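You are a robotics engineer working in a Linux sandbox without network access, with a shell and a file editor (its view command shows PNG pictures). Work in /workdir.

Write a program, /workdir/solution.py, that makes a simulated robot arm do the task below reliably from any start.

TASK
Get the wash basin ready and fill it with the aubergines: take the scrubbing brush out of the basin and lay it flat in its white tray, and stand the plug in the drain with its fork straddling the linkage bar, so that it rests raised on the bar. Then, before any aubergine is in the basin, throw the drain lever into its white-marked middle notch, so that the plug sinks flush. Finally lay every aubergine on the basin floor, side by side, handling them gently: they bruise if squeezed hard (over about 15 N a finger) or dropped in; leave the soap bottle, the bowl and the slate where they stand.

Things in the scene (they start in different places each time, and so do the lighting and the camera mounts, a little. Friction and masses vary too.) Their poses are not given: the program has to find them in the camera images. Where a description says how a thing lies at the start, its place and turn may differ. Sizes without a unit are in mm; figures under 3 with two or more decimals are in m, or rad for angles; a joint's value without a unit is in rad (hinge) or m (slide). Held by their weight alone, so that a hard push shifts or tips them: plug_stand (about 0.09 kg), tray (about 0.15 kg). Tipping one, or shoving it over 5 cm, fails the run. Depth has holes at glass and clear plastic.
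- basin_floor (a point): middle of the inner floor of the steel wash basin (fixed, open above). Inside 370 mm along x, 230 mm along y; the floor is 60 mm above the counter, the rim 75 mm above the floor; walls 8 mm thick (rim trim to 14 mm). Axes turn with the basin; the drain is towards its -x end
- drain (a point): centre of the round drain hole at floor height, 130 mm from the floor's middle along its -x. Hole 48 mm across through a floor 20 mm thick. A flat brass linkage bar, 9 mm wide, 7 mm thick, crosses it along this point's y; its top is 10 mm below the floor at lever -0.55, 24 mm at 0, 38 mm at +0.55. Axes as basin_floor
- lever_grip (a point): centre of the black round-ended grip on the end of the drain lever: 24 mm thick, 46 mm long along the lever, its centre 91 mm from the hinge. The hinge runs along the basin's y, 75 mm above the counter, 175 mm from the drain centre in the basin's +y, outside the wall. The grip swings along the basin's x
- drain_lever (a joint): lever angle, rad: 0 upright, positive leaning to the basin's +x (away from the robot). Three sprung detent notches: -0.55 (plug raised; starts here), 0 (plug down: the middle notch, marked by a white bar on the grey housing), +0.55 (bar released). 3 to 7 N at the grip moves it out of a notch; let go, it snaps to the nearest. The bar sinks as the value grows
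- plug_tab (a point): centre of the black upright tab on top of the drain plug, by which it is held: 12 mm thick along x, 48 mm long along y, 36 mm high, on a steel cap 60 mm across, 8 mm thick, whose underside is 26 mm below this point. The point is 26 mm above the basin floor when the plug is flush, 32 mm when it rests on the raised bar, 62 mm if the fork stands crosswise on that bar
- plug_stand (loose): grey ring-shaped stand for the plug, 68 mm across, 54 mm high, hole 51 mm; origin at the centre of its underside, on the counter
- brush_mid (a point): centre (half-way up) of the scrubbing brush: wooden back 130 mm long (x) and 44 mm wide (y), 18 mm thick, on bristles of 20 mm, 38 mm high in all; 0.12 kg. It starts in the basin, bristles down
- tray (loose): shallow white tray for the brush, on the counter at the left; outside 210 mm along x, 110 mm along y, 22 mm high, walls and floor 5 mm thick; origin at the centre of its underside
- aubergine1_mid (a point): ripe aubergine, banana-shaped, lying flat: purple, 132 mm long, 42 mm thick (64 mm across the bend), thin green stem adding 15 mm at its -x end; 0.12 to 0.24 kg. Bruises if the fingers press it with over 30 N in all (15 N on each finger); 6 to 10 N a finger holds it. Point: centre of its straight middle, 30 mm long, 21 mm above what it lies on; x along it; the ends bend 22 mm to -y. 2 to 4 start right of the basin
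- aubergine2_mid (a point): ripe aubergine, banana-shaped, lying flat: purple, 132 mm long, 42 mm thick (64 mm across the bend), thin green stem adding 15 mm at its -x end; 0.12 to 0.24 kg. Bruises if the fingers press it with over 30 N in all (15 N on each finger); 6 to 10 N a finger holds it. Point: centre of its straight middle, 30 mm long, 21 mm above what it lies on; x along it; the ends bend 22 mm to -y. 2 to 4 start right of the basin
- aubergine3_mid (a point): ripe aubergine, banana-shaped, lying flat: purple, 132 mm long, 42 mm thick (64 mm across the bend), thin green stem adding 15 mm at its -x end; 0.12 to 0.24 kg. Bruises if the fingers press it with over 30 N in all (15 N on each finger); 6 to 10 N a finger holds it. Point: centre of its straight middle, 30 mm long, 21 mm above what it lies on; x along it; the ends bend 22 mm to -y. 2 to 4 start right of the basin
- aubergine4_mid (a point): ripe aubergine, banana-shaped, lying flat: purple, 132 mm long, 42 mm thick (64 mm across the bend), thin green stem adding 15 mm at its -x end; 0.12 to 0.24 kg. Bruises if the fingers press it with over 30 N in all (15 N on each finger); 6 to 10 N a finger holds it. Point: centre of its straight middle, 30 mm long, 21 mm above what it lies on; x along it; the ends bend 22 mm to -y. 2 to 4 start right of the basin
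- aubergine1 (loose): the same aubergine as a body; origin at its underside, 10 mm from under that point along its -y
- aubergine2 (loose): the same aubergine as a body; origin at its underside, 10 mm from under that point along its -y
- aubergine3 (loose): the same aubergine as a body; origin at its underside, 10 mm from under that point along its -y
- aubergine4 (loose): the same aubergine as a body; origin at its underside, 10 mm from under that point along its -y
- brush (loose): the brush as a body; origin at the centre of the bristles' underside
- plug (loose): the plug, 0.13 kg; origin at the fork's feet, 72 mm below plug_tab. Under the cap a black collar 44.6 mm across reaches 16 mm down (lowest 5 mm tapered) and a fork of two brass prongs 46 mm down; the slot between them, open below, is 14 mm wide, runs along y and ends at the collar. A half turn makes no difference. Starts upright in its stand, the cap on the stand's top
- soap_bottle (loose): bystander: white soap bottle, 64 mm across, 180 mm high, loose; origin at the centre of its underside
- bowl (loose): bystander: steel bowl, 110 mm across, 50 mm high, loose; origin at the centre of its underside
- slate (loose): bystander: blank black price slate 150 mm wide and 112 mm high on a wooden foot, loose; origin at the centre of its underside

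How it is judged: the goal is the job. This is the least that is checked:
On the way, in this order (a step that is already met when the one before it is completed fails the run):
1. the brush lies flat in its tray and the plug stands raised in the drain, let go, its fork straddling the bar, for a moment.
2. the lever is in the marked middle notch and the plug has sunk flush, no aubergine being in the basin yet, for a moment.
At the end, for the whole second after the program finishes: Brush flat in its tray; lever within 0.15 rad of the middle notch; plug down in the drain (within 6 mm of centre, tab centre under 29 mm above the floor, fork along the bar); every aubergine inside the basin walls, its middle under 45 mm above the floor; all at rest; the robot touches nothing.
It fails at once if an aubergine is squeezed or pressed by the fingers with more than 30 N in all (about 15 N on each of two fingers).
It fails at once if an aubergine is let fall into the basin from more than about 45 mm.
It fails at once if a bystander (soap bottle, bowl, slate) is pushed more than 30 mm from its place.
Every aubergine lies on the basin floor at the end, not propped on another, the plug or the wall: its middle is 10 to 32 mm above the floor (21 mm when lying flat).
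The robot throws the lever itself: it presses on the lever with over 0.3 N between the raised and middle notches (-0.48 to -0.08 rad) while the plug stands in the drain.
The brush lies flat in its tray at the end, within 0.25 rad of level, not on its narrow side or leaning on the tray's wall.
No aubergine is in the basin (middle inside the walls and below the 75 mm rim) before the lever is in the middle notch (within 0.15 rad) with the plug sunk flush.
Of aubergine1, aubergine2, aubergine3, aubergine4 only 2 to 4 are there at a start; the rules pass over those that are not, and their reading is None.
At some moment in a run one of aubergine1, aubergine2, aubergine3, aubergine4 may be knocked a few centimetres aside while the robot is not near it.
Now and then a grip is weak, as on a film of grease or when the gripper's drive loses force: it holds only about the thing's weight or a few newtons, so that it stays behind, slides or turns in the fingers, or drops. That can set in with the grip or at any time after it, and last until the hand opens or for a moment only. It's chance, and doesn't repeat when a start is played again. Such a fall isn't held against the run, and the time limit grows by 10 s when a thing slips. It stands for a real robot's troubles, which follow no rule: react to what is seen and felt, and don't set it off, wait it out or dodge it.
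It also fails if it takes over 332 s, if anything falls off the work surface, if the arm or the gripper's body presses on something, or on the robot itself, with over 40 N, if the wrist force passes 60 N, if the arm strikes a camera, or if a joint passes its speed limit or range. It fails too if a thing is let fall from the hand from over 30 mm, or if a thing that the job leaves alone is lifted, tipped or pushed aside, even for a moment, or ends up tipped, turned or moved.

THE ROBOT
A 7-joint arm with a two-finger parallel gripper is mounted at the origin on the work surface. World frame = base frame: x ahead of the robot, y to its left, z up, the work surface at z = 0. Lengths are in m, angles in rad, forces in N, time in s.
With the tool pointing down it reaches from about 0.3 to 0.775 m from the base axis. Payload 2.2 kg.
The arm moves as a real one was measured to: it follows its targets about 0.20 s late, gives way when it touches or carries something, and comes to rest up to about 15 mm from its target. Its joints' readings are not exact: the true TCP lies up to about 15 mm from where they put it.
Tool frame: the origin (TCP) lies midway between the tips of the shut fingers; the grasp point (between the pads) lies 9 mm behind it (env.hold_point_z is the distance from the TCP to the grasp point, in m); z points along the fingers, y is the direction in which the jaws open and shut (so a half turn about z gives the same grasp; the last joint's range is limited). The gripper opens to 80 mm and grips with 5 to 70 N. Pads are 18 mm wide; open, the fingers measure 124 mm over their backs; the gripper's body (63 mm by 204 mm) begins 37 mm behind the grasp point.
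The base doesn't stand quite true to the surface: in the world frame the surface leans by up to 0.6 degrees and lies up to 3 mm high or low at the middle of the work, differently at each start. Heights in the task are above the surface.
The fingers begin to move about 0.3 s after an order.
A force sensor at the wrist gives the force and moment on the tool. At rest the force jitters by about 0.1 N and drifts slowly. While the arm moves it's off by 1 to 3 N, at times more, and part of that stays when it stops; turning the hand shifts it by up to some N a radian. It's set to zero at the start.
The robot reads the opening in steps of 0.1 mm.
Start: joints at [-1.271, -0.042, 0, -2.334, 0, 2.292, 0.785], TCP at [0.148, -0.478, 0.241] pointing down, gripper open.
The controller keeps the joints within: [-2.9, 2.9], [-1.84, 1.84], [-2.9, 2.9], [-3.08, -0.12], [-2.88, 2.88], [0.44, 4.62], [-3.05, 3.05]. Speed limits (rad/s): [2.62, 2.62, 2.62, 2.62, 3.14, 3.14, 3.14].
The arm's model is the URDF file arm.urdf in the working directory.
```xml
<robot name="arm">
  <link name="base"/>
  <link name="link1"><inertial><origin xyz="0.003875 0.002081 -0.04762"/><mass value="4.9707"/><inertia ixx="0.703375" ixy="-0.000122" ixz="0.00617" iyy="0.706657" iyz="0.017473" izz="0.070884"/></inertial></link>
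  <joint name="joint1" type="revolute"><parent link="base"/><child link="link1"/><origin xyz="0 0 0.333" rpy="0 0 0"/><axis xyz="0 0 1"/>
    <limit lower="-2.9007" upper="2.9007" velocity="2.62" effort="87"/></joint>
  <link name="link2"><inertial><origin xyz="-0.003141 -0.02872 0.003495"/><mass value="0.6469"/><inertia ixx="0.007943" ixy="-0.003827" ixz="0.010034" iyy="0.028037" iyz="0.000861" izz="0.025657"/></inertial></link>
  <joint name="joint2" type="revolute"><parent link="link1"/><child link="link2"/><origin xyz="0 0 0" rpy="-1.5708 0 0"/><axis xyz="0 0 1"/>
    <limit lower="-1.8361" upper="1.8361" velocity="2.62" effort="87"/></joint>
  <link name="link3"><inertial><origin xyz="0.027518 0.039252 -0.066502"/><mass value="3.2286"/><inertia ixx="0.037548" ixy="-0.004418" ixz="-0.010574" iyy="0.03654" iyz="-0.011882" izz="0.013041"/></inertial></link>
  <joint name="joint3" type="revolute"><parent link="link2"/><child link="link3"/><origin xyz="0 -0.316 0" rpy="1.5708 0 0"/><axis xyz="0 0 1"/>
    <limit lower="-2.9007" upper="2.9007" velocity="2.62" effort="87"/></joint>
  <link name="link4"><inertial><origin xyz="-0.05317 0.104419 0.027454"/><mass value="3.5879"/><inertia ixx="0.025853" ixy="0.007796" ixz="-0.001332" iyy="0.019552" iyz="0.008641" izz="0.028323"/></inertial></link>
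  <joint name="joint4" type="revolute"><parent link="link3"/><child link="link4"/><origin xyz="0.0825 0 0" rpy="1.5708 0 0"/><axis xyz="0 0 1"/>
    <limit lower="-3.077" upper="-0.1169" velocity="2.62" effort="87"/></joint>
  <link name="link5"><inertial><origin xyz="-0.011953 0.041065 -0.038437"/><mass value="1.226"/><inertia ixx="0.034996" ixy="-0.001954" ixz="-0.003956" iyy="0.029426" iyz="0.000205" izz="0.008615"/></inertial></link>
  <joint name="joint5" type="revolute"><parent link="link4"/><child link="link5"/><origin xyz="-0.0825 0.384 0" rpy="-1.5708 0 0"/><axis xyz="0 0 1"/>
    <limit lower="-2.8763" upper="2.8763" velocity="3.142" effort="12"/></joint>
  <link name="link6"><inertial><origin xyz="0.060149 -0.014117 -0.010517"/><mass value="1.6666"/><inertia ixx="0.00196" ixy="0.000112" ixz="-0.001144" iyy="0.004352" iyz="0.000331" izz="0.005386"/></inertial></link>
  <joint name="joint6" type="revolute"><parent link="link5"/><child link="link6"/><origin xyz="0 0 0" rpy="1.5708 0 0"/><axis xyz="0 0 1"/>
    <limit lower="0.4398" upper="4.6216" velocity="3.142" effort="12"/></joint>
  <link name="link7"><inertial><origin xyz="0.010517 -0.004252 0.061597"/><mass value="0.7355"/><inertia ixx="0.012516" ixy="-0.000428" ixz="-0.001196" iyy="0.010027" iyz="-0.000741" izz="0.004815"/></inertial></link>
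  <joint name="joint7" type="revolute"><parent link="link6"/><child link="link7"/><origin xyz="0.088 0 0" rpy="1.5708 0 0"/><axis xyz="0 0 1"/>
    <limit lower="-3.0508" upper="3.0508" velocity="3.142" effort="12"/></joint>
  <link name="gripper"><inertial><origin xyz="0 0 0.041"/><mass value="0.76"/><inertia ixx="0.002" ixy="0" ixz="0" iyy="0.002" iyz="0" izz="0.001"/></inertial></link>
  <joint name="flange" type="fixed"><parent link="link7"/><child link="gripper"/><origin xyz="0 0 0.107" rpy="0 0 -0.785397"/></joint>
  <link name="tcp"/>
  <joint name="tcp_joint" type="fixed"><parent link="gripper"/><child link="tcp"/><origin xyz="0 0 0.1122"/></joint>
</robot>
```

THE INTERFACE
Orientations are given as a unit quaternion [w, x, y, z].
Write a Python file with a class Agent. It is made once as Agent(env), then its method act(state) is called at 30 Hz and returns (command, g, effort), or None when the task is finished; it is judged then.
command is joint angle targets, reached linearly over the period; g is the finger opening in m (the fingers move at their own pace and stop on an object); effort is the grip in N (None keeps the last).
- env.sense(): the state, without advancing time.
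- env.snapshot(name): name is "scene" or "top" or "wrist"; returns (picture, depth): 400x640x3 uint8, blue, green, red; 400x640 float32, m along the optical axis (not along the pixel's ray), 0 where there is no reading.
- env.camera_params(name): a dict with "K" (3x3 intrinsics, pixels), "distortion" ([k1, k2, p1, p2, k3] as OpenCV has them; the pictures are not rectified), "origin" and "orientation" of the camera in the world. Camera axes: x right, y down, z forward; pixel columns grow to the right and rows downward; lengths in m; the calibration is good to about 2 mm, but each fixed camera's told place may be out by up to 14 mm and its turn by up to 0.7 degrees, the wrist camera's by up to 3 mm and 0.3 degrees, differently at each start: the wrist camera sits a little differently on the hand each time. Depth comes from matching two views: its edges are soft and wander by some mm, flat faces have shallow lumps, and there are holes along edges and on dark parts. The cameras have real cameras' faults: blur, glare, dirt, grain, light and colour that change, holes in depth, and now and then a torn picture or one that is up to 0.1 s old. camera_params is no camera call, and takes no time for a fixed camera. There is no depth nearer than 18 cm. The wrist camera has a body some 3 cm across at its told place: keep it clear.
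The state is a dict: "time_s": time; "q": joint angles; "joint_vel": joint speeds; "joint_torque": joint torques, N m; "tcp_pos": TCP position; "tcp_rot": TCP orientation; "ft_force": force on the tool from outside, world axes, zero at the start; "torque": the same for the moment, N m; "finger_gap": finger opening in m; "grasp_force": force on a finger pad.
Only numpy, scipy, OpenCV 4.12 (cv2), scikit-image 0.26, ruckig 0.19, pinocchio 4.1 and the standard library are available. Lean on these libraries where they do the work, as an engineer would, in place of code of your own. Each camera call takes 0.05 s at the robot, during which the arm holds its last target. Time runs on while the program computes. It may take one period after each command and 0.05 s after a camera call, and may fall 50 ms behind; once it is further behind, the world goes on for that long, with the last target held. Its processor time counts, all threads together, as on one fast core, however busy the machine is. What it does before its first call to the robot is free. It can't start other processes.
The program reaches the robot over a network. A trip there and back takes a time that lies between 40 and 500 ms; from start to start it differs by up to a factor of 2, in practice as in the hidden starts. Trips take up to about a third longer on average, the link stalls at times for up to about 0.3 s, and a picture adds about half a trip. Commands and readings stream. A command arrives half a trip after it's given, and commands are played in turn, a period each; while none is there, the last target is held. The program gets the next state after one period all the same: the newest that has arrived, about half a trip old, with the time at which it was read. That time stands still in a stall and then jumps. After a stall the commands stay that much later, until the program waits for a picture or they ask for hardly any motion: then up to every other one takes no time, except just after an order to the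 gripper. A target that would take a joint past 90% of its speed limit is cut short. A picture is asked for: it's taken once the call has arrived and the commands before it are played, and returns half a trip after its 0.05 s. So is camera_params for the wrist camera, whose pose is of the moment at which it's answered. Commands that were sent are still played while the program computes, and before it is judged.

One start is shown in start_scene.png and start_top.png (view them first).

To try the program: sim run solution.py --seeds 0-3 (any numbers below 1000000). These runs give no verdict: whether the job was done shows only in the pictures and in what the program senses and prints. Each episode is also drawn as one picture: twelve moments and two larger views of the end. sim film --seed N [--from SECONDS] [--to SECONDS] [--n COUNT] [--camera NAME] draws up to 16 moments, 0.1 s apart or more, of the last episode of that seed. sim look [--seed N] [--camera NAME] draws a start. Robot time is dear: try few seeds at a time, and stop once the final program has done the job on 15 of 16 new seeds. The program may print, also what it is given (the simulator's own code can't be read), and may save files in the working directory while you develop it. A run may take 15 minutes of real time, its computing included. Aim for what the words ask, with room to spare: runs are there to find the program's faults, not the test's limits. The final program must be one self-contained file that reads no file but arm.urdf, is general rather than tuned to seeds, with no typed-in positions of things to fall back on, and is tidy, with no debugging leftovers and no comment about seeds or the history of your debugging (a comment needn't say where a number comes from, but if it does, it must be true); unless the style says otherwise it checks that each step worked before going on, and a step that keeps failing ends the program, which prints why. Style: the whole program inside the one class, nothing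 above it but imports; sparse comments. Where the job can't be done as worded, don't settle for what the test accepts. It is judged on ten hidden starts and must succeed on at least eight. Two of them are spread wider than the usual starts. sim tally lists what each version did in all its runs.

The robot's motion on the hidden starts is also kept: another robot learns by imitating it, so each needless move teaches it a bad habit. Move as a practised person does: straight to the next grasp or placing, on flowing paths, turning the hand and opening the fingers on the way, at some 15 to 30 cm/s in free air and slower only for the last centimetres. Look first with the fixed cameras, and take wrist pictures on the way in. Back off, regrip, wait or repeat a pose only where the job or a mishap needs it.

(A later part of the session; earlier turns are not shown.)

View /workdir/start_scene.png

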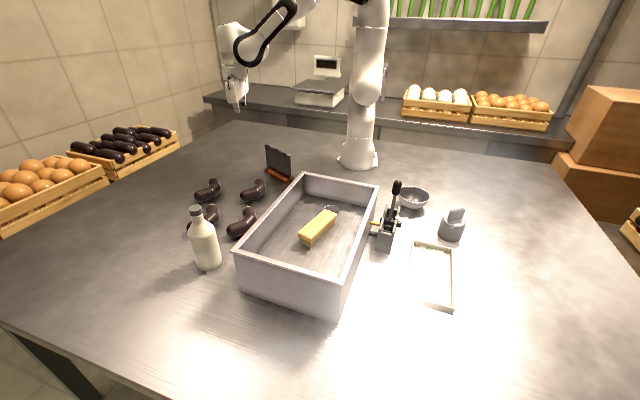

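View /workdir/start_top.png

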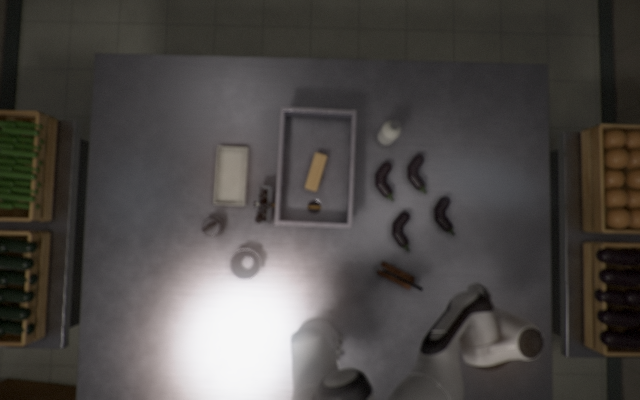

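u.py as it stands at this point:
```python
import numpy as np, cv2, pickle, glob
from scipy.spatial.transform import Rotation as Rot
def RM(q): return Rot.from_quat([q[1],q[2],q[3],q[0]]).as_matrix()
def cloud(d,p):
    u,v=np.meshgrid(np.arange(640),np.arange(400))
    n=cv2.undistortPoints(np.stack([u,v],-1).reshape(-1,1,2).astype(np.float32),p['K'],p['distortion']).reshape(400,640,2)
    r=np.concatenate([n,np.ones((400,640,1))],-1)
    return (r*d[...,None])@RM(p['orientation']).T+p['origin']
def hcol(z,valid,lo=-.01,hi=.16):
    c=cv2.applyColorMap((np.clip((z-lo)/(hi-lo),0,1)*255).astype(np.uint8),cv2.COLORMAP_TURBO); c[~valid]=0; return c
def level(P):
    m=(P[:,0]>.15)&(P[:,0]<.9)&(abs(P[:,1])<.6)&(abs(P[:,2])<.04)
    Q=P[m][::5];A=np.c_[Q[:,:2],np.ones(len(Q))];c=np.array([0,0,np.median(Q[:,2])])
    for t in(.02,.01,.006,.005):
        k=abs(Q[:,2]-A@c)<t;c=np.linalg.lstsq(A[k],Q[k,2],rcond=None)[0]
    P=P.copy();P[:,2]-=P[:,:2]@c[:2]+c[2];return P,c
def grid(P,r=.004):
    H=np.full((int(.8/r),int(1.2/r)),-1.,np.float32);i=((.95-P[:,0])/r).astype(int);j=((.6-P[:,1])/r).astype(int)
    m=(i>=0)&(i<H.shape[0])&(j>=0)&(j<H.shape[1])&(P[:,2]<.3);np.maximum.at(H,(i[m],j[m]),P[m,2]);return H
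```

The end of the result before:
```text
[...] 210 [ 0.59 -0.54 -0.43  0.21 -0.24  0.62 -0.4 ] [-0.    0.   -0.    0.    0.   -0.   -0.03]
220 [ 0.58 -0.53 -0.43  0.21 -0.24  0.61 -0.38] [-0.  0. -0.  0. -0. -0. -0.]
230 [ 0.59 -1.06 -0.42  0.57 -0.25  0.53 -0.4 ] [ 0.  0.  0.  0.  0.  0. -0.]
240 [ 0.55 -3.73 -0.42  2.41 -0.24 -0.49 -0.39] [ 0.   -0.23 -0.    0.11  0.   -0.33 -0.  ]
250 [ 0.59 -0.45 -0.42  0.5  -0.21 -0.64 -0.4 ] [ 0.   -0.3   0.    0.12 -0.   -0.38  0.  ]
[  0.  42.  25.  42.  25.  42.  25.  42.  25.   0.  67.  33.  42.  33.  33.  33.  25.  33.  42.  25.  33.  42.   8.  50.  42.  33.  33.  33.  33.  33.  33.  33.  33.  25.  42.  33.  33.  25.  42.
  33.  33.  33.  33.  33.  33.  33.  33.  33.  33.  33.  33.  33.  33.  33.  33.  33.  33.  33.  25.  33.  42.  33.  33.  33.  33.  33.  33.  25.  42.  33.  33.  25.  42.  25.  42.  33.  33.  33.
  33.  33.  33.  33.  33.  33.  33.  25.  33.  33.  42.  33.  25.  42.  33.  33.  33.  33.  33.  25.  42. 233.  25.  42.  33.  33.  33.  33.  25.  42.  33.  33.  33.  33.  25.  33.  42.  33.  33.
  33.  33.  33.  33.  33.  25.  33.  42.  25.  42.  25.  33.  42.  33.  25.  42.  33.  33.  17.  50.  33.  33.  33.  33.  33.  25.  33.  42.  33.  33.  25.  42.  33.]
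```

```bash
cd /workdir; cat > v5.py <<'E'
from u import *
import pinocchio as pin
np.set_printoptions(precision=2,suppress=True,linewidth=200)
log,pics=pickle.load(open(sorted(glob.glob('d/exp*.pkl'))[0],'rb'))
m=pin.buildModelFromUrdf('arm.urdf');D=m.createData();f=m.getFrameId('tcp')
t=np.array([l[0]['time_s'] for l in log]);Q=np.array([l[0]['q'] for l in log]);V=np.array([l[0]['joint_vel'] for l in log]);T=np.array([l[0]['joint_torque'] for l in log]);C=np.array([l[1] for l in log])
G=np.array([pin.computeGeneralizedGravity(m,D,q).copy() for q in Q])
sl=slice(0,len(t))
ok=np.r_[False,abs(np.diff(t)-.0333)<.01];ok=np.convolve(~ok,np.ones(7),'same')==0
for fr in ['tcp','gripper']:
  f=m.getFrameId(fr);J=np.array([pin.computeFrameJacobian(m,D,q,f,pin.LOCAL_WORLD_ALIGNED).copy() for q in Q])
  for d in [1,1.5,2,2.5,3,3.5,4]:
    i=np.arange(len(t));Cd=np.array([np.interp(i-d,i,C[:,k]) for k in range(7)]).T;E=Cd-Q
    A=[]
    for X in(E,-V):
        for k in range(7): a=np.zeros_like(X);a[:,k]=X[:,k];A.append(a)
        for s in(slice(0,3),slice(3,6)):A.append(np.einsum('nij,nik,nk->nj',J[:,s],J[:,s],X))
    for k in range(7): a=np.zeros_like(X);a[:,k]=1;A.append(a)
    A=np.stack(A,-1)[ok].reshape(-1,25);y=(T-G)[ok].ravel();c=np.linalg.lstsq(A,y,rcond=None)[0]
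    print(fr,d,round(np.std(A@c-y),3),c[:9],c[9:18],c[18:])
from scipy.signal import savgol_filter
Ac=savgol_filter(V,7,2,deriv=1,delta=1/30,axis=0)
I=np.array([pin.rnea(m,D,q,v,a).copy() for q,v,a in zip(Q,V,Ac)])
for k in range(7):
    mm=ok&(abs(V[:,k])>.02)
    if mm.sum()>10:
        A=np.c_[np.sign(V[mm,k]),V[mm,k],Ac[mm,k],np.ones(mm.sum())];c=np.linalg.lstsq(A,(T-I)[mm,k],rcond=None)[0];print(k,mm.sum(),c,np.std(A@c-(T-I)[mm,k]))
E
python3 v5.py
```

```text
tcp 1 0.375 [  15.14   22.68   61.96    0.33 -357.63   15.95    1.84   89.97    0.29] [ 5.04  5.02 16.11 -0.14 33.2   2.5   0.27 11.05  0.02] [ 0.13 -0.73  0.08  0.32 -0.05  0.05 -0.07]
tcp 1.5 0.369 [  17.13   24.9    62.69    0.46 -357.28   17.52    2.19   97.88    0.18] [ 5.34  5.56 15.62  0.04 35.13  2.79  0.34 11.48 -0.01] [ 0.13 -0.7   0.08  0.31 -0.05  0.05 -0.07]
tcp 2 0.363 [  19.46   27.5    63.51    0.63 -352.7    19.24    2.62  106.65    0.03] [ 5.67  6.18 14.93  0.25 37.37  3.08  0.41 11.85 -0.05] [ 0.12 -0.67  0.08  0.3  -0.05  0.05 -0.07]
tcp 2.5 0.359 [  21.7    30.34   64.57    0.85 -356.29   20.97    3.07  115.48   -0.14] [ 5.91  6.78 14.29  0.47 39.52  3.31  0.48 11.88 -0.09] [ 0.11 -0.64  0.08  0.28 -0.05  0.05 -0.07]
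tcp 3 0.358 [  24.08   33.62   65.73    1.14 -355.74   22.76    3.58  124.58   -0.34] [ 6.11  7.45 13.45  0.74 41.87  3.52  0.55 11.66 -0.13] [ 0.1  -0.61  0.08  0.27 -0.05  0.05 -0.07]
tcp 3.5 0.36 [  26.01   37.03   67.05    1.5  -363.88   24.43    4.04  132.89   -0.53] [ 6.14  8.04 12.73  1.01 43.83  3.62  0.59 10.95 -0.16] [ 0.09 -0.57  0.08  0.26 -0.05  0.05 -0.07]
tcp 4 0.368 [  27.66   40.72   68.35    1.99 -365.54   25.98    4.46  139.93   -0.72] [ 6.06  8.62 11.81  1.32 45.74  3.64  0.61  9.73 -0.19] [ 0.08 -0.54  0.08  0.25 -0.05  0.05 -0.07]
gripper 1 0.369 [  12.33   19.31   64.93    1.45 1926.46   14.13    1.86  101.17    0.28] [ 4.39  4.51 22.37 -0.09 16.11  2.04  0.26 13.36  0.04] [ 0.16 -0.74  0.07  0.34 -0.02  0.07 -0.07]
gripper 1.5 0.363 [  14.03   21.22   65.72    1.59 1949.7    15.54    2.2   110.48    0.18] [ 4.66  5.02 21.86  0.07 17.37  2.31  0.33 13.97  0.  ] [ 0.15 -0.72  0.07  0.33 -0.02  0.07 -0.07]
gripper 2 0.357 [  16.03   23.45   66.62    1.74 1975.79   17.07    2.62  120.92    0.03] [ 4.95  5.61 21.12  0.24 18.81  2.57  0.4  14.53 -0.03] [ 0.15 -0.68  0.07  0.32 -0.02  0.07 -0.07]
gripper 2.5 0.353 [  17.96   25.93   67.77    1.92 2000.57   18.62    3.06  131.5    -0.13] [ 5.17  6.2  20.43  0.42 20.18  2.79  0.47 14.73 -0.07] [ 0.14 -0.65  0.08  0.31 -0.02  0.07 -0.07]
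gripper 3 0.352 [  20.01   28.82   69.04    2.13 2027.36   20.23    3.55  142.58   -0.31] [ 5.35  6.86 19.49  0.64 21.59  2.98  0.53 14.65 -0.11] [ 0.13 -0.62  0.08  0.3  -0.02  0.07 -0.07]
gripper 3.5 0.355 [  21.66   31.86   70.48    2.38 2050.62   21.73    3.99  152.81   -0.48] [ 5.39  7.46 18.66  0.84 22.73  3.07  0.57 14.   -0.13] [ 0.13 -0.59  0.08  0.29 -0.02  0.07 -0.07]
gripper 4 0.363 [  23.1    35.23   71.89    2.71 2074.21   23.12    4.37  161.69   -0.63] [ 5.34  8.06 17.56  1.07 23.73  3.1   0.58 12.78 -0.15] [ 0.12 -0.55  0.08  0.28 -0.02  0.07 -0.07]
0 200 [ 0.77  0.31  0.25 -0.13] 0.1801912319564683
1 297 [ 0.99 -0.13  0.29 -0.97] 0.215215698211323
2 21 [ 0.41  7.53 -0.53  0.18] 0.09066309324795721
3 265 [0.87 0.1  0.11 0.57] 0.09570116096531205
5 207 [0.59 0.03 0.04 0.05] 0.05810516599786605
6 343 [ 0.39  0.03  0.04 -0.01] 0.03485498895703831
```

```bash
cd /workdir; cat >> v5.py <<'E'
print('----')
f=m.getFrameId('gripper');J=np.array([pin.computeFrameJacobian(m,D,q,f,pin.LOCAL_WORLD_ALIGNED).copy() for q in Q])
for d in [2,2.5,3,3.5,4]:
    i=np.arange(len(t));Cd=np.array([np.interp(i-d,i,C[:,k]) for k in range(7)]).T;E=Cd-Q
    for k in (0,1,3,5,6):
        mm=ok&(abs(V[:,k])>.02)
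        A=np.c_[np.sign(V[mm,k]),V[mm,k],Ac[mm,k],np.ones(mm.sum())];c=np.linalg.lstsq(A,E[mm,k],rcond=None)[0];print(d,k,c*1e3,np.std(A@c-E[mm,k])*1e3)
    K=np.diag([40,30,50,25,35,25,10.])+np.einsum('nij,i,nik->njk',J,[400,400,400,15,15,15.],J)
    Dd=np.diag([4,6,5,5,3,2,1.])+np.einsum('nij,i,nik->njk',J,[37,37,37,2,2,2.],J)
    tau=np.einsum('njk,nk->nj',K,E)-np.einsum('njk,nk->nj',Dd,V)
    print('resid',(tau-(T-G))[ok].std(0),(tau-(T-G))[ok].mean(0))
for i in range(0,260,10):print(i,(T-G)[i],tau[i])
E
python3 v5.py | sed -n '/----/,$p'
```

```text
----
2 0 [ 21.4  207.15  24.27   5.95] 12.505286193894879
2 1 [ 18.96 258.81  40.99  -7.11] 17.52146321121092
2 3 [ 19.27 299.18  41.98   1.18] 26.586148157466976
2 5 [ 27.71 211.86  24.92   0.09] 14.448253086402705
2 6 [ 23.61 244.66  23.8   13.13] 44.260931783029356
resid [5.4  1.51 3.6  2.36 0.95 0.3  2.49] [ 0.19  0.25 -0.02  0.08 -0.01  0.16 -0.  ]
2.5 0 [ 20.57 193.88  20.96   5.07] 11.920821022837423
2.5 1 [ 18.35 250.14  36.78  -7.24] 17.10195542412481
2.5 3 [ 18.23 290.73  37.43   1.15] 25.97845330500072
2.5 5 [ 27.26 202.41  22.    -0.12] 14.47101288281733
2.5 6 [ 22.95 229.89  20.17  12.73] 43.02424672911372
resid [4.71 1.33 3.11 2.16 0.84 0.26 2.22] [ 0.17  0.23 -0.02  0.09  0.    0.15  0.01]
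3 0 [ 19.74 180.6   17.64   4.2 ] 11.475408911780727
3 1 [ 17.73 241.47  32.56  -7.37] 16.75090593389679
3 3 [ 17.18 282.27  32.88   1.12] 25.449642551304237
3 5 [ 26.81 192.96  19.08  -0.33] 14.53370669927591
3 6 [ 22.29 215.12  16.55  12.34] 41.991155741251994
resid [4.03 1.16 2.64 1.95 0.72 0.23 1.95] [ 0.14  0.21 -0.02  0.1   0.01  0.14  0.03]
3.5 0 [ 19.16 166.49  14.74   3.46] 11.146244794375287
3.5 1 [ 17.23 231.29  28.56  -7.45] 16.503044584960534
3.5 3 [ 16.23 272.59  28.53   1.16] 25.051475410087242
3.5 5 [ 26.45 181.93  16.29  -0.52] 14.656263343720292
3.5 6 [ 21.91 199.71  13.3   12.03] 41.11051238196057
resid [3.37 0.99 2.19 1.75 0.61 0.19 1.68] [ 0.11  0.18 -0.03  0.11  0.03  0.14  0.04]
4 0 [ 18.59 152.37  11.84   2.72] 10.947659670238947
4 1 [ 16.74 221.11  24.56  -7.53] 16.317520530395477
4 3 [ 15.28 262.92  24.18   1.2 ] 24.728756571755685
4 5 [ 26.09 170.89  13.51  -0.7 ] 14.813456310484385
4 6 [ 21.53 184.29  10.05  11.71] 40.421597898417204
resid [2.73 0.83 1.76 1.57 0.51 0.16 1.43] [ 0.08  0.16 -0.04  0.12  0.04  0.13  0.06]
0 [-0.05 -0.01 -0.03 -0.05 -0.   -0.06  0.08] [ 0.03 -0.03  0.03 -0.02 -0.    0.04 -0.01]
10 [ 0.32 -0.09  0.25 -0.31 -0.01 -0.09  0.01] [ 0.98 -0.39  0.74 -0.5  -0.06 -0.02 -0.16]
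20 [ 1.91 -2.92  1.69 -0.6  -0.18  0.14 -0.44] [ 5.47 -4.25  4.12 -2.11 -0.35 -0.02 -0.99]
30 [ 2.1  -2.58  1.7  -0.75 -0.08 -0.09 -0.45] [ 8.8  -4.89  5.8  -2.69 -0.35 -0.42 -1.14]
40 [ 1.42 -1.32  0.74 -0.34  0.31 -0.62  0.4 ] [10.7  -3.05  5.52 -1.23  0.08 -0.86 -0.26]
50 [ 0.34  0.02  0.09 -0.02  0.38 -0.54  0.36] [ 8.62  0.22  3.72  1.07  0.17 -0.2  -0.17]
60 [-0.51  0.94 -0.77  1.69  0.34  0.25  0.35] [ 4.8   1.95  1.65  3.67  0.14  0.71 -0.17]
70 [-0.33 -0.33 -1.22  1.05  0.21  0.28  0.28] [ 1.25  0.32 -0.41  2.02  0.14  0.49  0.06]
80 [ 0.21 -0.59 -0.91  1.23  0.04  0.18  0.05] [ 0.38 -0.46 -0.77  1.51  0.04  0.3  -0.01]
90 [ 0.65 -0.14 -0.51  1.4   0.01  0.17 -0.01] [ 0.75 -0.13 -0.37  1.6   0.01  0.27 -0.07]
100 [ 0.65 -0.17 -0.55  1.39  0.    0.15 -0.02] [ 0.74 -0.13 -0.39  1.59  0.01  0.27 -0.07]
110 [ 0.64  0.71 -0.54  0.26  0.01  0.6  -0.02] [ 0.74  1.47 -0.38 -0.13  0.01  0.85 -0.07]
120 [ 0.63  1.11 -0.52 -0.99 -0.01  0.56 -0.01] [ 0.74  2.63 -0.37 -1.69 -0.    1.19 -0.07]
130 [ 0.61 -1.54 -0.51  0.49 -0.04  0.7   0.01] [ 0.73 -1.15 -0.38  0.69 -0.03  0.98 -0.06]
140 [ 0.61 -0.53 -0.52  0.22 -0.04  0.62  0.  ] [ 0.74 -0.55 -0.37  0.48 -0.04  0.73 -0.06]
150 [ 0.61 -0.53 -0.52  0.22 -0.02  0.64  0.  ] [ 0.73 -0.56 -0.38  0.5  -0.03  0.74 -0.06]
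160 [ 0.68 -0.53 -0.42  0.23 -0.1   0.63 -0.15] [ 0.89 -0.57 -0.22  0.51 -0.15  0.74 -0.31]
170 [ 0.68 -0.53 -0.32  0.23 -0.33  0.62 -0.61] [ 1.44 -0.57  0.42  0.51 -0.82  0.74 -1.99]
180 [ 0.66 -0.52 -0.35  0.2  -0.31  0.6  -0.56] [ 1.87 -0.54  0.84  0.47 -1.17  0.71 -3.02]
190 [ 0.53 -0.52 -0.48  0.19 -0.2   0.57 -0.34] [ 1.29 -0.52  0.28  0.45 -0.69  0.67 -1.97]
200 [ 0.49 -0.53 -0.5   0.2  -0.16  0.59 -0.29] [ 0.63 -0.51 -0.38  0.43 -0.15  0.67 -0.47]
210 [ 0.59 -0.54 -0.43  0.21 -0.24  0.62 -0.4 ] [ 0.72 -0.51 -0.29  0.42 -0.21  0.67 -0.46]
220 [ 0.58 -0.53 -0.43  0.21 -0.24  0.61 -0.38] [ 0.72 -0.52 -0.28  0.43 -0.21  0.67 -0.46]
230 [ 0.59 -1.06 -0.42  0.57 -0.25  0.53 -0.4 ] [ 0.71 -1.3  -0.3   0.96 -0.21  0.54 -0.46]
240 [ 0.55 -3.73 -0.42  2.41 -0.24 -0.49 -0.39] [ 0.72 -5.17 -0.29  3.63 -0.22 -0.85 -0.46]
250 [ 0.59 -0.45 -0.42  0.5  -0.21 -0.64 -0.4 ] [ 0.71 -1.13 -0.31  1.1  -0.17 -0.87 -0.46]
```

```bash
cd /workdir; cat >> v5.py <<'E'
print('====')
seg=np.r_[0,np.where(np.diff(t)>.2)[0]+1,len(t)]
Eb=np.zeros_like(Q);i=np.arange(len(t))
for a,b in zip(seg[:-1],seg[1:]):
    best=[]
    for d in np.arange(2,14,.25):
        Cd=np.array([np.interp(i-d,i,C[:,k]) for k in range(7)]).T;E=Cd-Q
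        tau=np.einsum('njk,nk->nj',K,E)-np.einsum('njk,nk->nj',Dd,V)
        best.append((np.mean((tau-(T-G))[a:b]**2)**.5,d,E))
    r,d,E=min(best,key=lambda x:x[0]);print(a,b,d,r);Eb[a:b]=E[a:b]
    if r>.3: ok[a:b]=False
A=[]
for X in(Eb,-V):
    for k in range(7): a=np.zeros_like(X);a[:,k]=X[:,k];A.append(a)
    for s in(slice(0,3),slice(3,6)):A.append(np.einsum('nij,nik,nk->nj',J[:,s],J[:,s],X))
for k in range(7): a=np.zeros_like(X);a[:,k]=1;A.append(a)
A=np.stack(A,-1)[ok].reshape(-1,25);y=(T-G)[ok].ravel();c=np.linalg.lstsq(A,y,rcond=None)[0]
print(round(np.std(A@c-y),3),c[:9],c[9:18],c[18:])
E
python3 v5.py | sed -n '/====/,$p'
```

```text
====
0 100 6.0 0.28931172155365026
100 154 5.0 0.16764430136005395
154 223 5.25 0.14788978345511547
223 277 5.0 0.11241521057188808
277 376 6.0 0.5402403743163918
376 430 5.25 0.14853898062405202
430 544 5.5 0.3980855684248198
544 613 5.0 0.1778126534401071
613 622 7.75 0.13274481503040308
622 681 9.75 0.3257175323474931
681 682 2.0 0.11380327231025161
682 751 5.5 1.6801205550165097
751 791 5.5 2.6209121775686
791 820 10.5 0.5700633228511719
820 889 9.25 0.20066856128346186
889 1014 6.75 0.11857194971846372
0.097 [ 36.47  31.42  52.87  23.48 335.75  24.81   9.73 392.17  13.99] [ 4.57  7.58 -7.6   5.84  5.25  2.45  1.22 32.63  1.74] [-0.08 -0.02 -0.08 -0.17 -0.01 -0.08  0.05]
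```

```bash
cd /workdir; cat > v6.py <<'E'
from u import *
from scipy.optimize import least_squares
np.set_printoptions(precision=1,suppress=True,linewidth=200)
def feat(d):
    m=cv2.morphologyEx((d==0).astype(np.uint8),cv2.MORPH_OPEN,np.ones((7,7)))[270:]
    L=m[:,:310][:,::-1];R=m[:,310:]
    out=[]
    for S in(L,R):
        inner=np.where(S.any(1),S.argmax(1),999);i0=np.percentile(inner[50:],15)
        top=np.median(S[:,int(i0)+18:int(i0)+55].argmax(0))
        out+=[np.mean(np.sort(inner[int(top)+10:int(top)+60])[5:35]),np.mean(np.sort(S[:,int(i0)+18:int(i0)+55].argmax(0))[8:-8])+270]
    return np.array([309-out[0],310+out[2],out[1],out[3]])
F=[]
for f in sorted(glob.glob('d/cap*.pkl')):
    o=pickle.load(open(f,'rb'));F.append(feat(o['wrist'][0][1]));print(F[-1],F[-1][1]-F[-1][0])
print(np.mean(F,0),np.std(F,0))
log,pics=pickle.load(open(sorted(glob.glob('d/exp*.pkl'))[0],'rb'))
for k in(0,3,4,6,7,8,9,10):print(feat(pics[k][1]))
# basin section
im,d,p,st=pics[0];P=cloud(d,p)[d>0];P[:,2]-=(P[:,:2]-st['tcp_pos'][:2])@[.02319,.01154]+.07058;P[:,:2]+=P[:,2:]*[.0232,.0115]
def loc(P,x):c,s=np.cos(x[2]),np.sin(x[2]);return (P[:,:2]-x[:2])@np.array([[c,-s],[s,c]])
W=P[(P[:,2]>.015)&(P[:,2]<.06)];f=lambda x,W:(abs(loc(W,x))-[.185,.115]).max(1)
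x=np.array([.562,.043,-.1]);W=W[abs(f(x,W))<.012];r=least_squares(f,x,args=(W,),loss='soft_l1',f_scale=.001);x=r.x;print(x*1e3,np.median(abs(r.fun))*1e3,loc(np.array([[.43323,.05548]]),x)*1e3)
L=loc(P,x);I=np.zeros((500,1500,3),np.uint8)
for (a,b),z in zip(L,P[:,2]):
    if -.16<a<-.08 and -.01<z<.085 and abs(b)<.15:I[int(450-z*5000),int(750+b*5000)]=255
for s in(-1,1):cv2.line(I,(750+s*575,0),(750+s*575,500),(0,0,255))
cv2.line(I,(0,75),(1500,75),(0,0,255))
im,d,p,st=pics[11];P=cloud(d,p)[d>0];P[:,2]-=(P[:,:2]-st['tcp_pos'][:2])@[.01715,-.00677]+.00939;P[:,:2]+=P[:,2:]*[.017,-.007]
A=P[(P[:,2]>.02)&(np.linalg.norm(P[:,:2]-[.43,-.32],axis=1)<.075)]
def g(x,A):
    L=loc(A,x);L[:,0]=abs(L[:,0]);a=np.array([.015,0]);b=np.array([x[3],-x[4]])-a;t=np.clip((L-a)@b/(b@b),0,1)
    D=np.minimum(np.linalg.norm(L-a-t[:,None]*b,axis=1),np.hypot(np.maximum(L[:,0]-.015,0),L[:,1]));return np.hypot(D,A[:,2]-x[6])-x[5]
r=least_squares(g,[.43,-.31,.3,.045,.022,.021,.021],args=(A,),loss='cauchy',f_scale=.001);print(r.x*1e3,np.median(abs(r.fun))*1e3)
B=P[P[:,2]>.008];J=np.zeros((500,1500,3),np.uint8)
for (a,b),z in zip(loc(B,r.x),B[:,2]):
    if abs(a)<.1 and -.06<b<.035:J[int(180-b*5000),int(750+a*5000)]=(255,int(z*5000),0)
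cv2.imwrite('a.png',np.vstack([I,J]))
E
python3 v6.py
```

View /workdir/a.png

```text
[168.7 449.5 314.  312.1] 280.73333333333335
[158.9 438.1 310.6 311. ] 279.2
[169.6 444.8 311.5 313.6] 275.16666666666663
[170.5 443.  301.  299.5] 272.4666666666667
[167.  448.  307.8 308.3] 281.0333333333333
[171.9 447.4 295.9 297.6] 275.5333333333333
[162.3 441.  308.7 311.4] 278.69999999999993
[167.3 450.9 310.2 310.3] 283.5666666666666
[163.4 442.8 307.  306.9] 279.4333333333334
[170.  450.1 308.  308.6] 280.1
[164.2 437.2 308.  307.7] 273.0
[171.9 446.2 310.6 313.7] 274.29999999999995
[167.1 444.9 307.8 308.4] [3.9 4.4 4.7 4.9]
[170.9 448.5 313.6 311.7]
[169.8 448.5 313.1 312.3]
[169.4 448.4 314.  311.8]
[170.2 448.3 313.  312.3]
[169.9 448.5 313.5 312.2]
[170.  448.8 313.4 312.5]
[169.6 448.6 313.6 312.1]
[170.1 448.6 313.1 311.8]
[561.9  45.1 -79.5] 0.3769487716460615 [[-129.     0.1]]
[ 430.5 -306.4  208.8   45.4   22.2   20.7   21.3] 0.39023978359045003
Traceback (most recent call last):
  File "/workdir/v6.py", line 37, in <module>
    if abs(a)<.1 and -.06<b<.035:J[int(180-b*5000),int(750+a*5000)]=(255,int(z*5000),0)
                                 ~^^^^^^^^^^^^^^^^^^^^^^^^^^^^^^^^^
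OverflowError: Python integer 333 out of bounds for uint8
```

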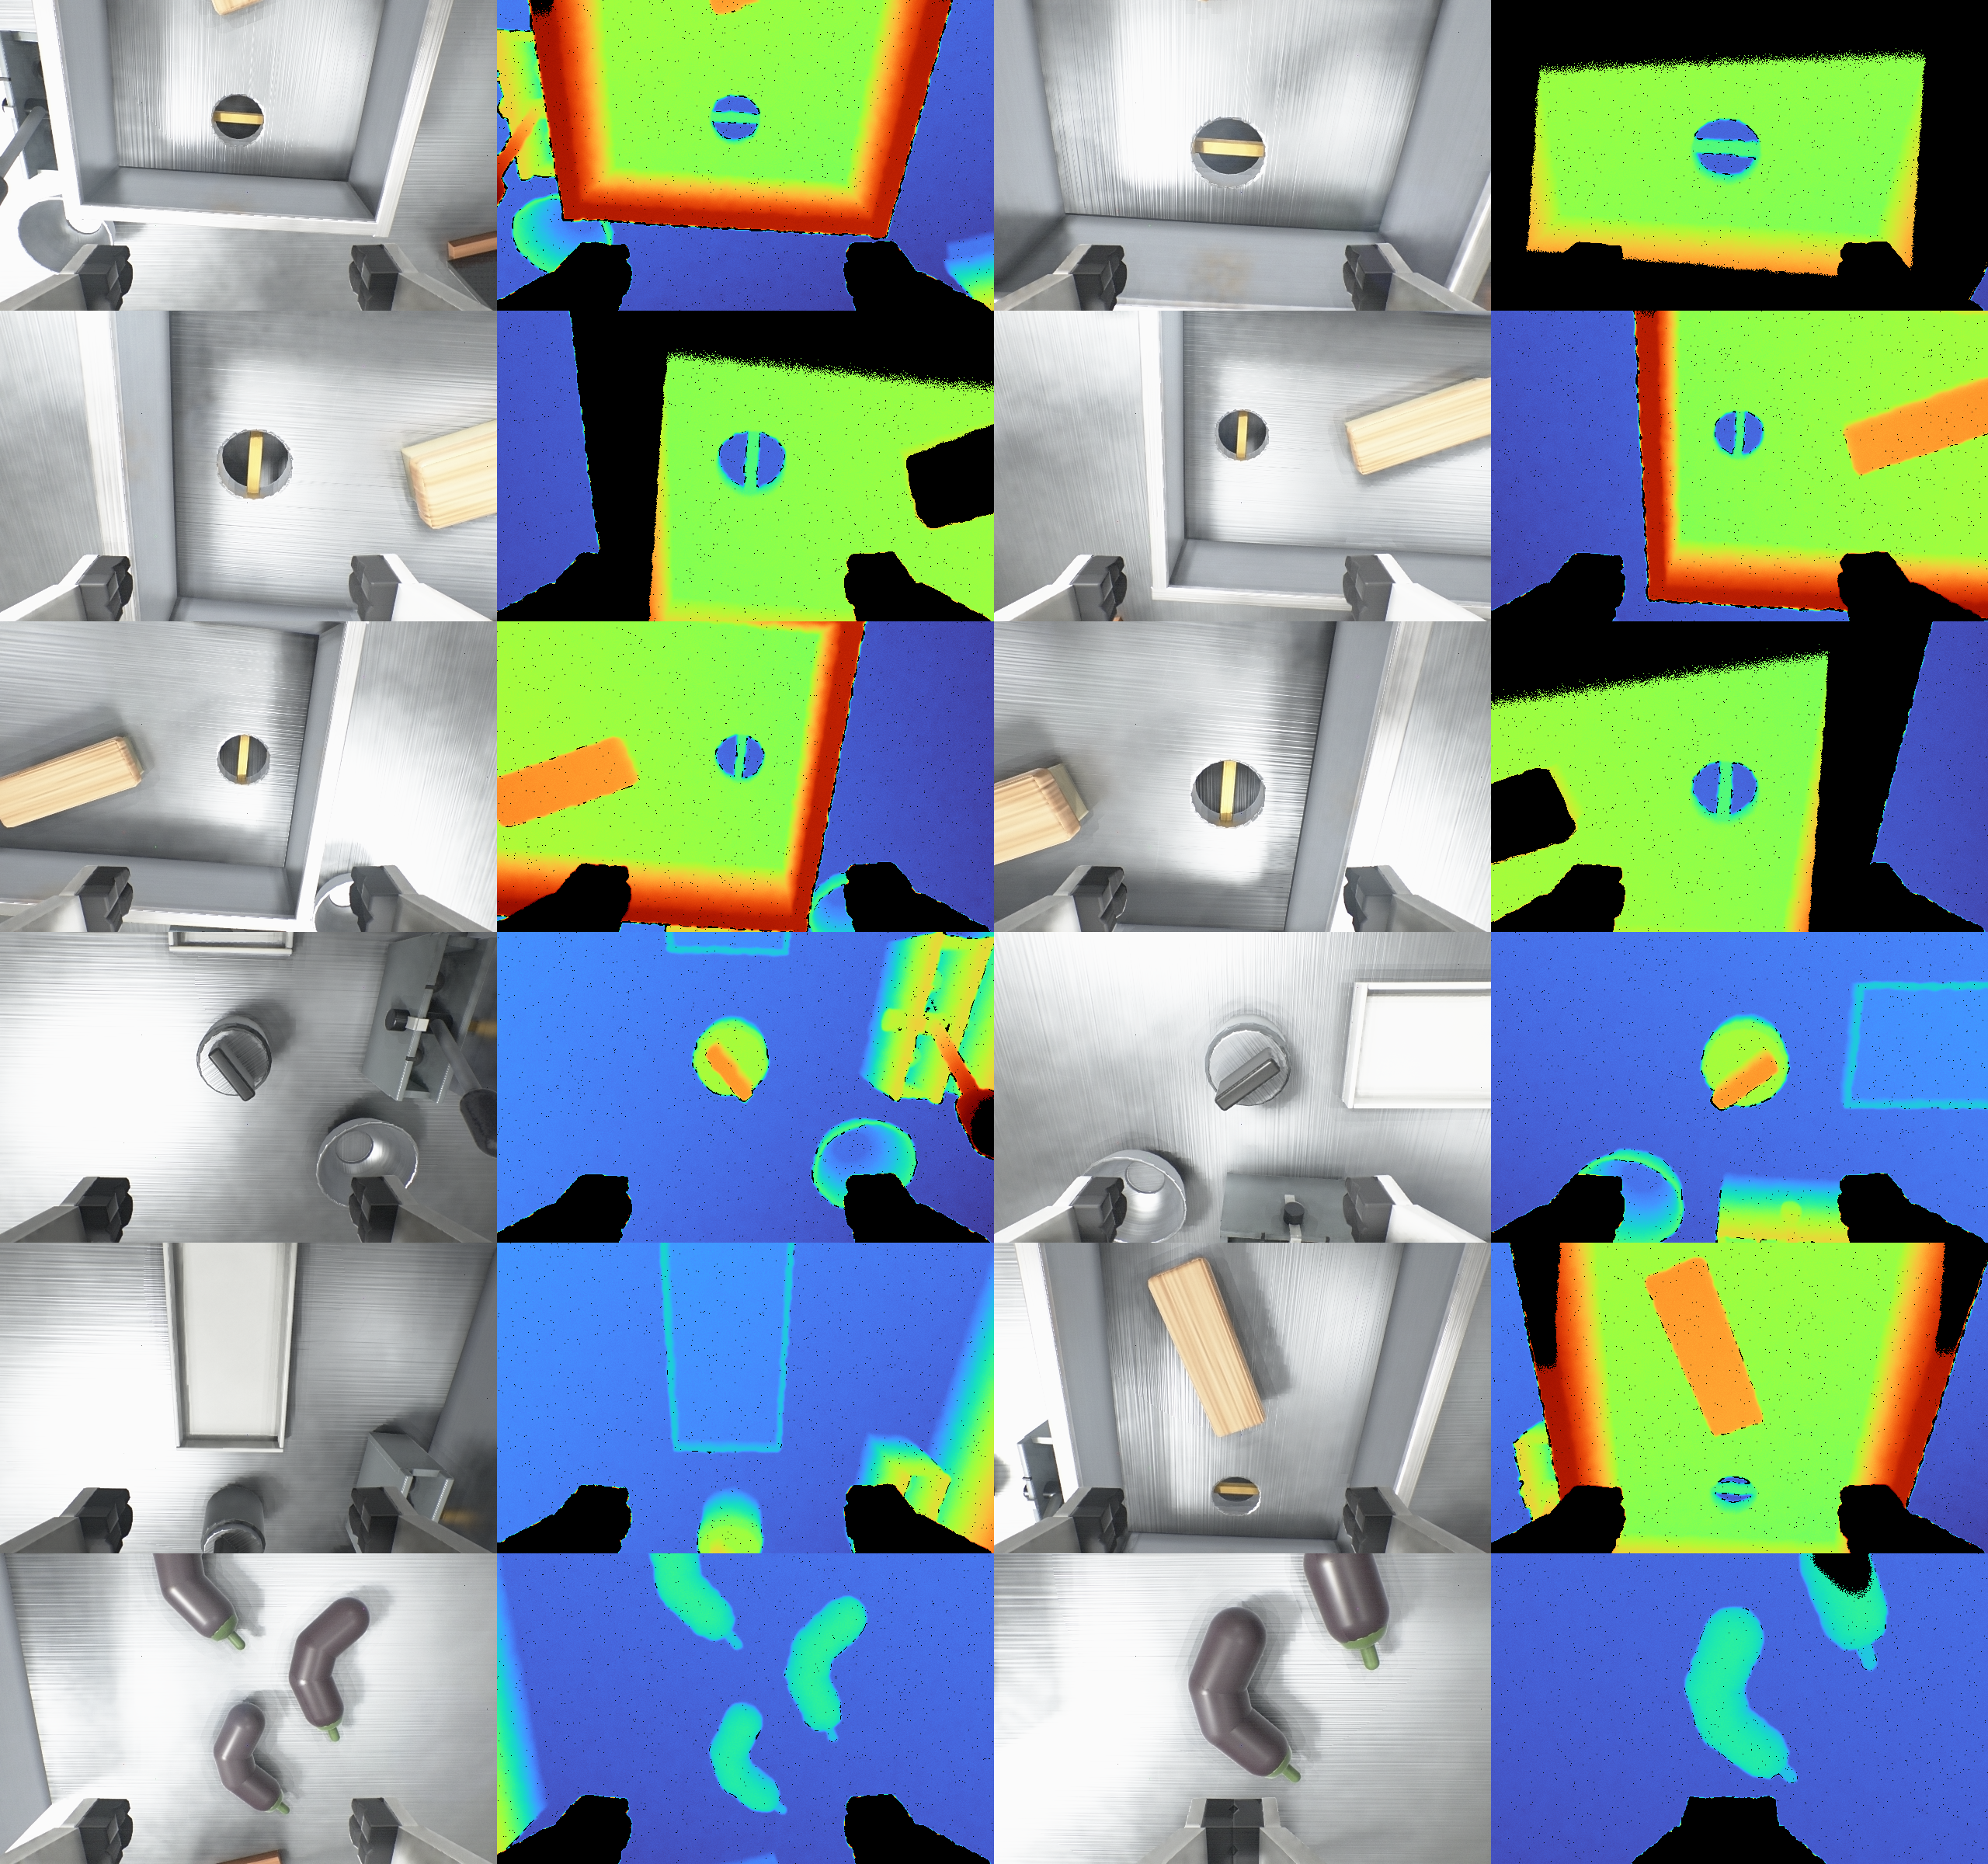

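```bash
cd /workdir; sed -i 's/int(z\*5000),0)/min(255,int(z*5000)),0)/' v6.py; python3 v6.py >/dev/null
```

View /workdir/a.png

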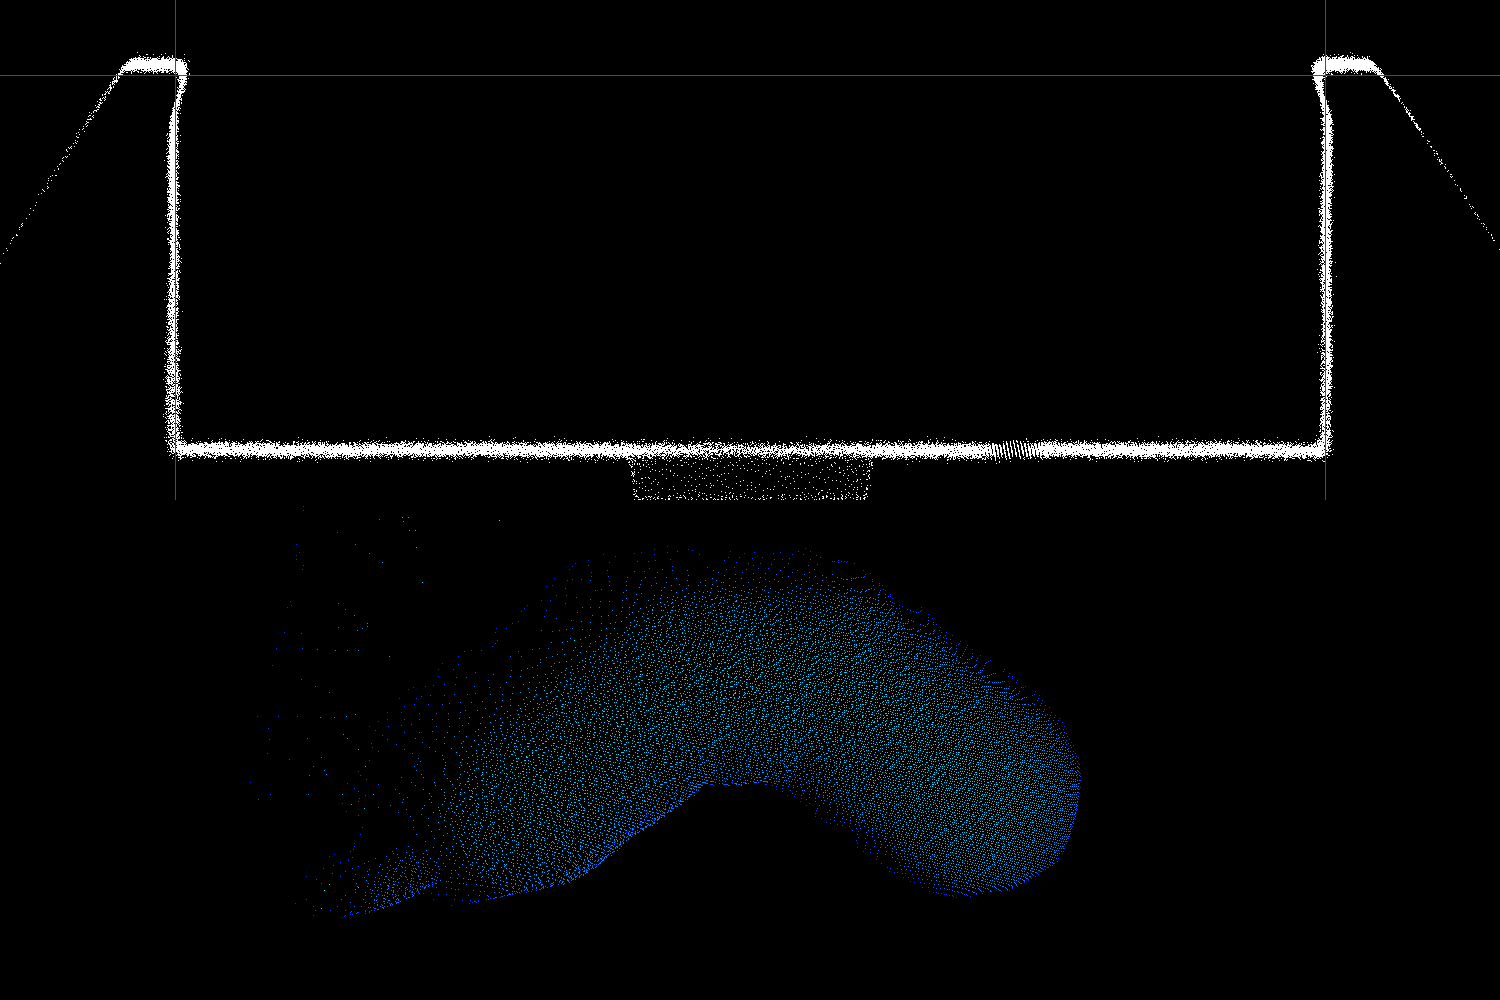

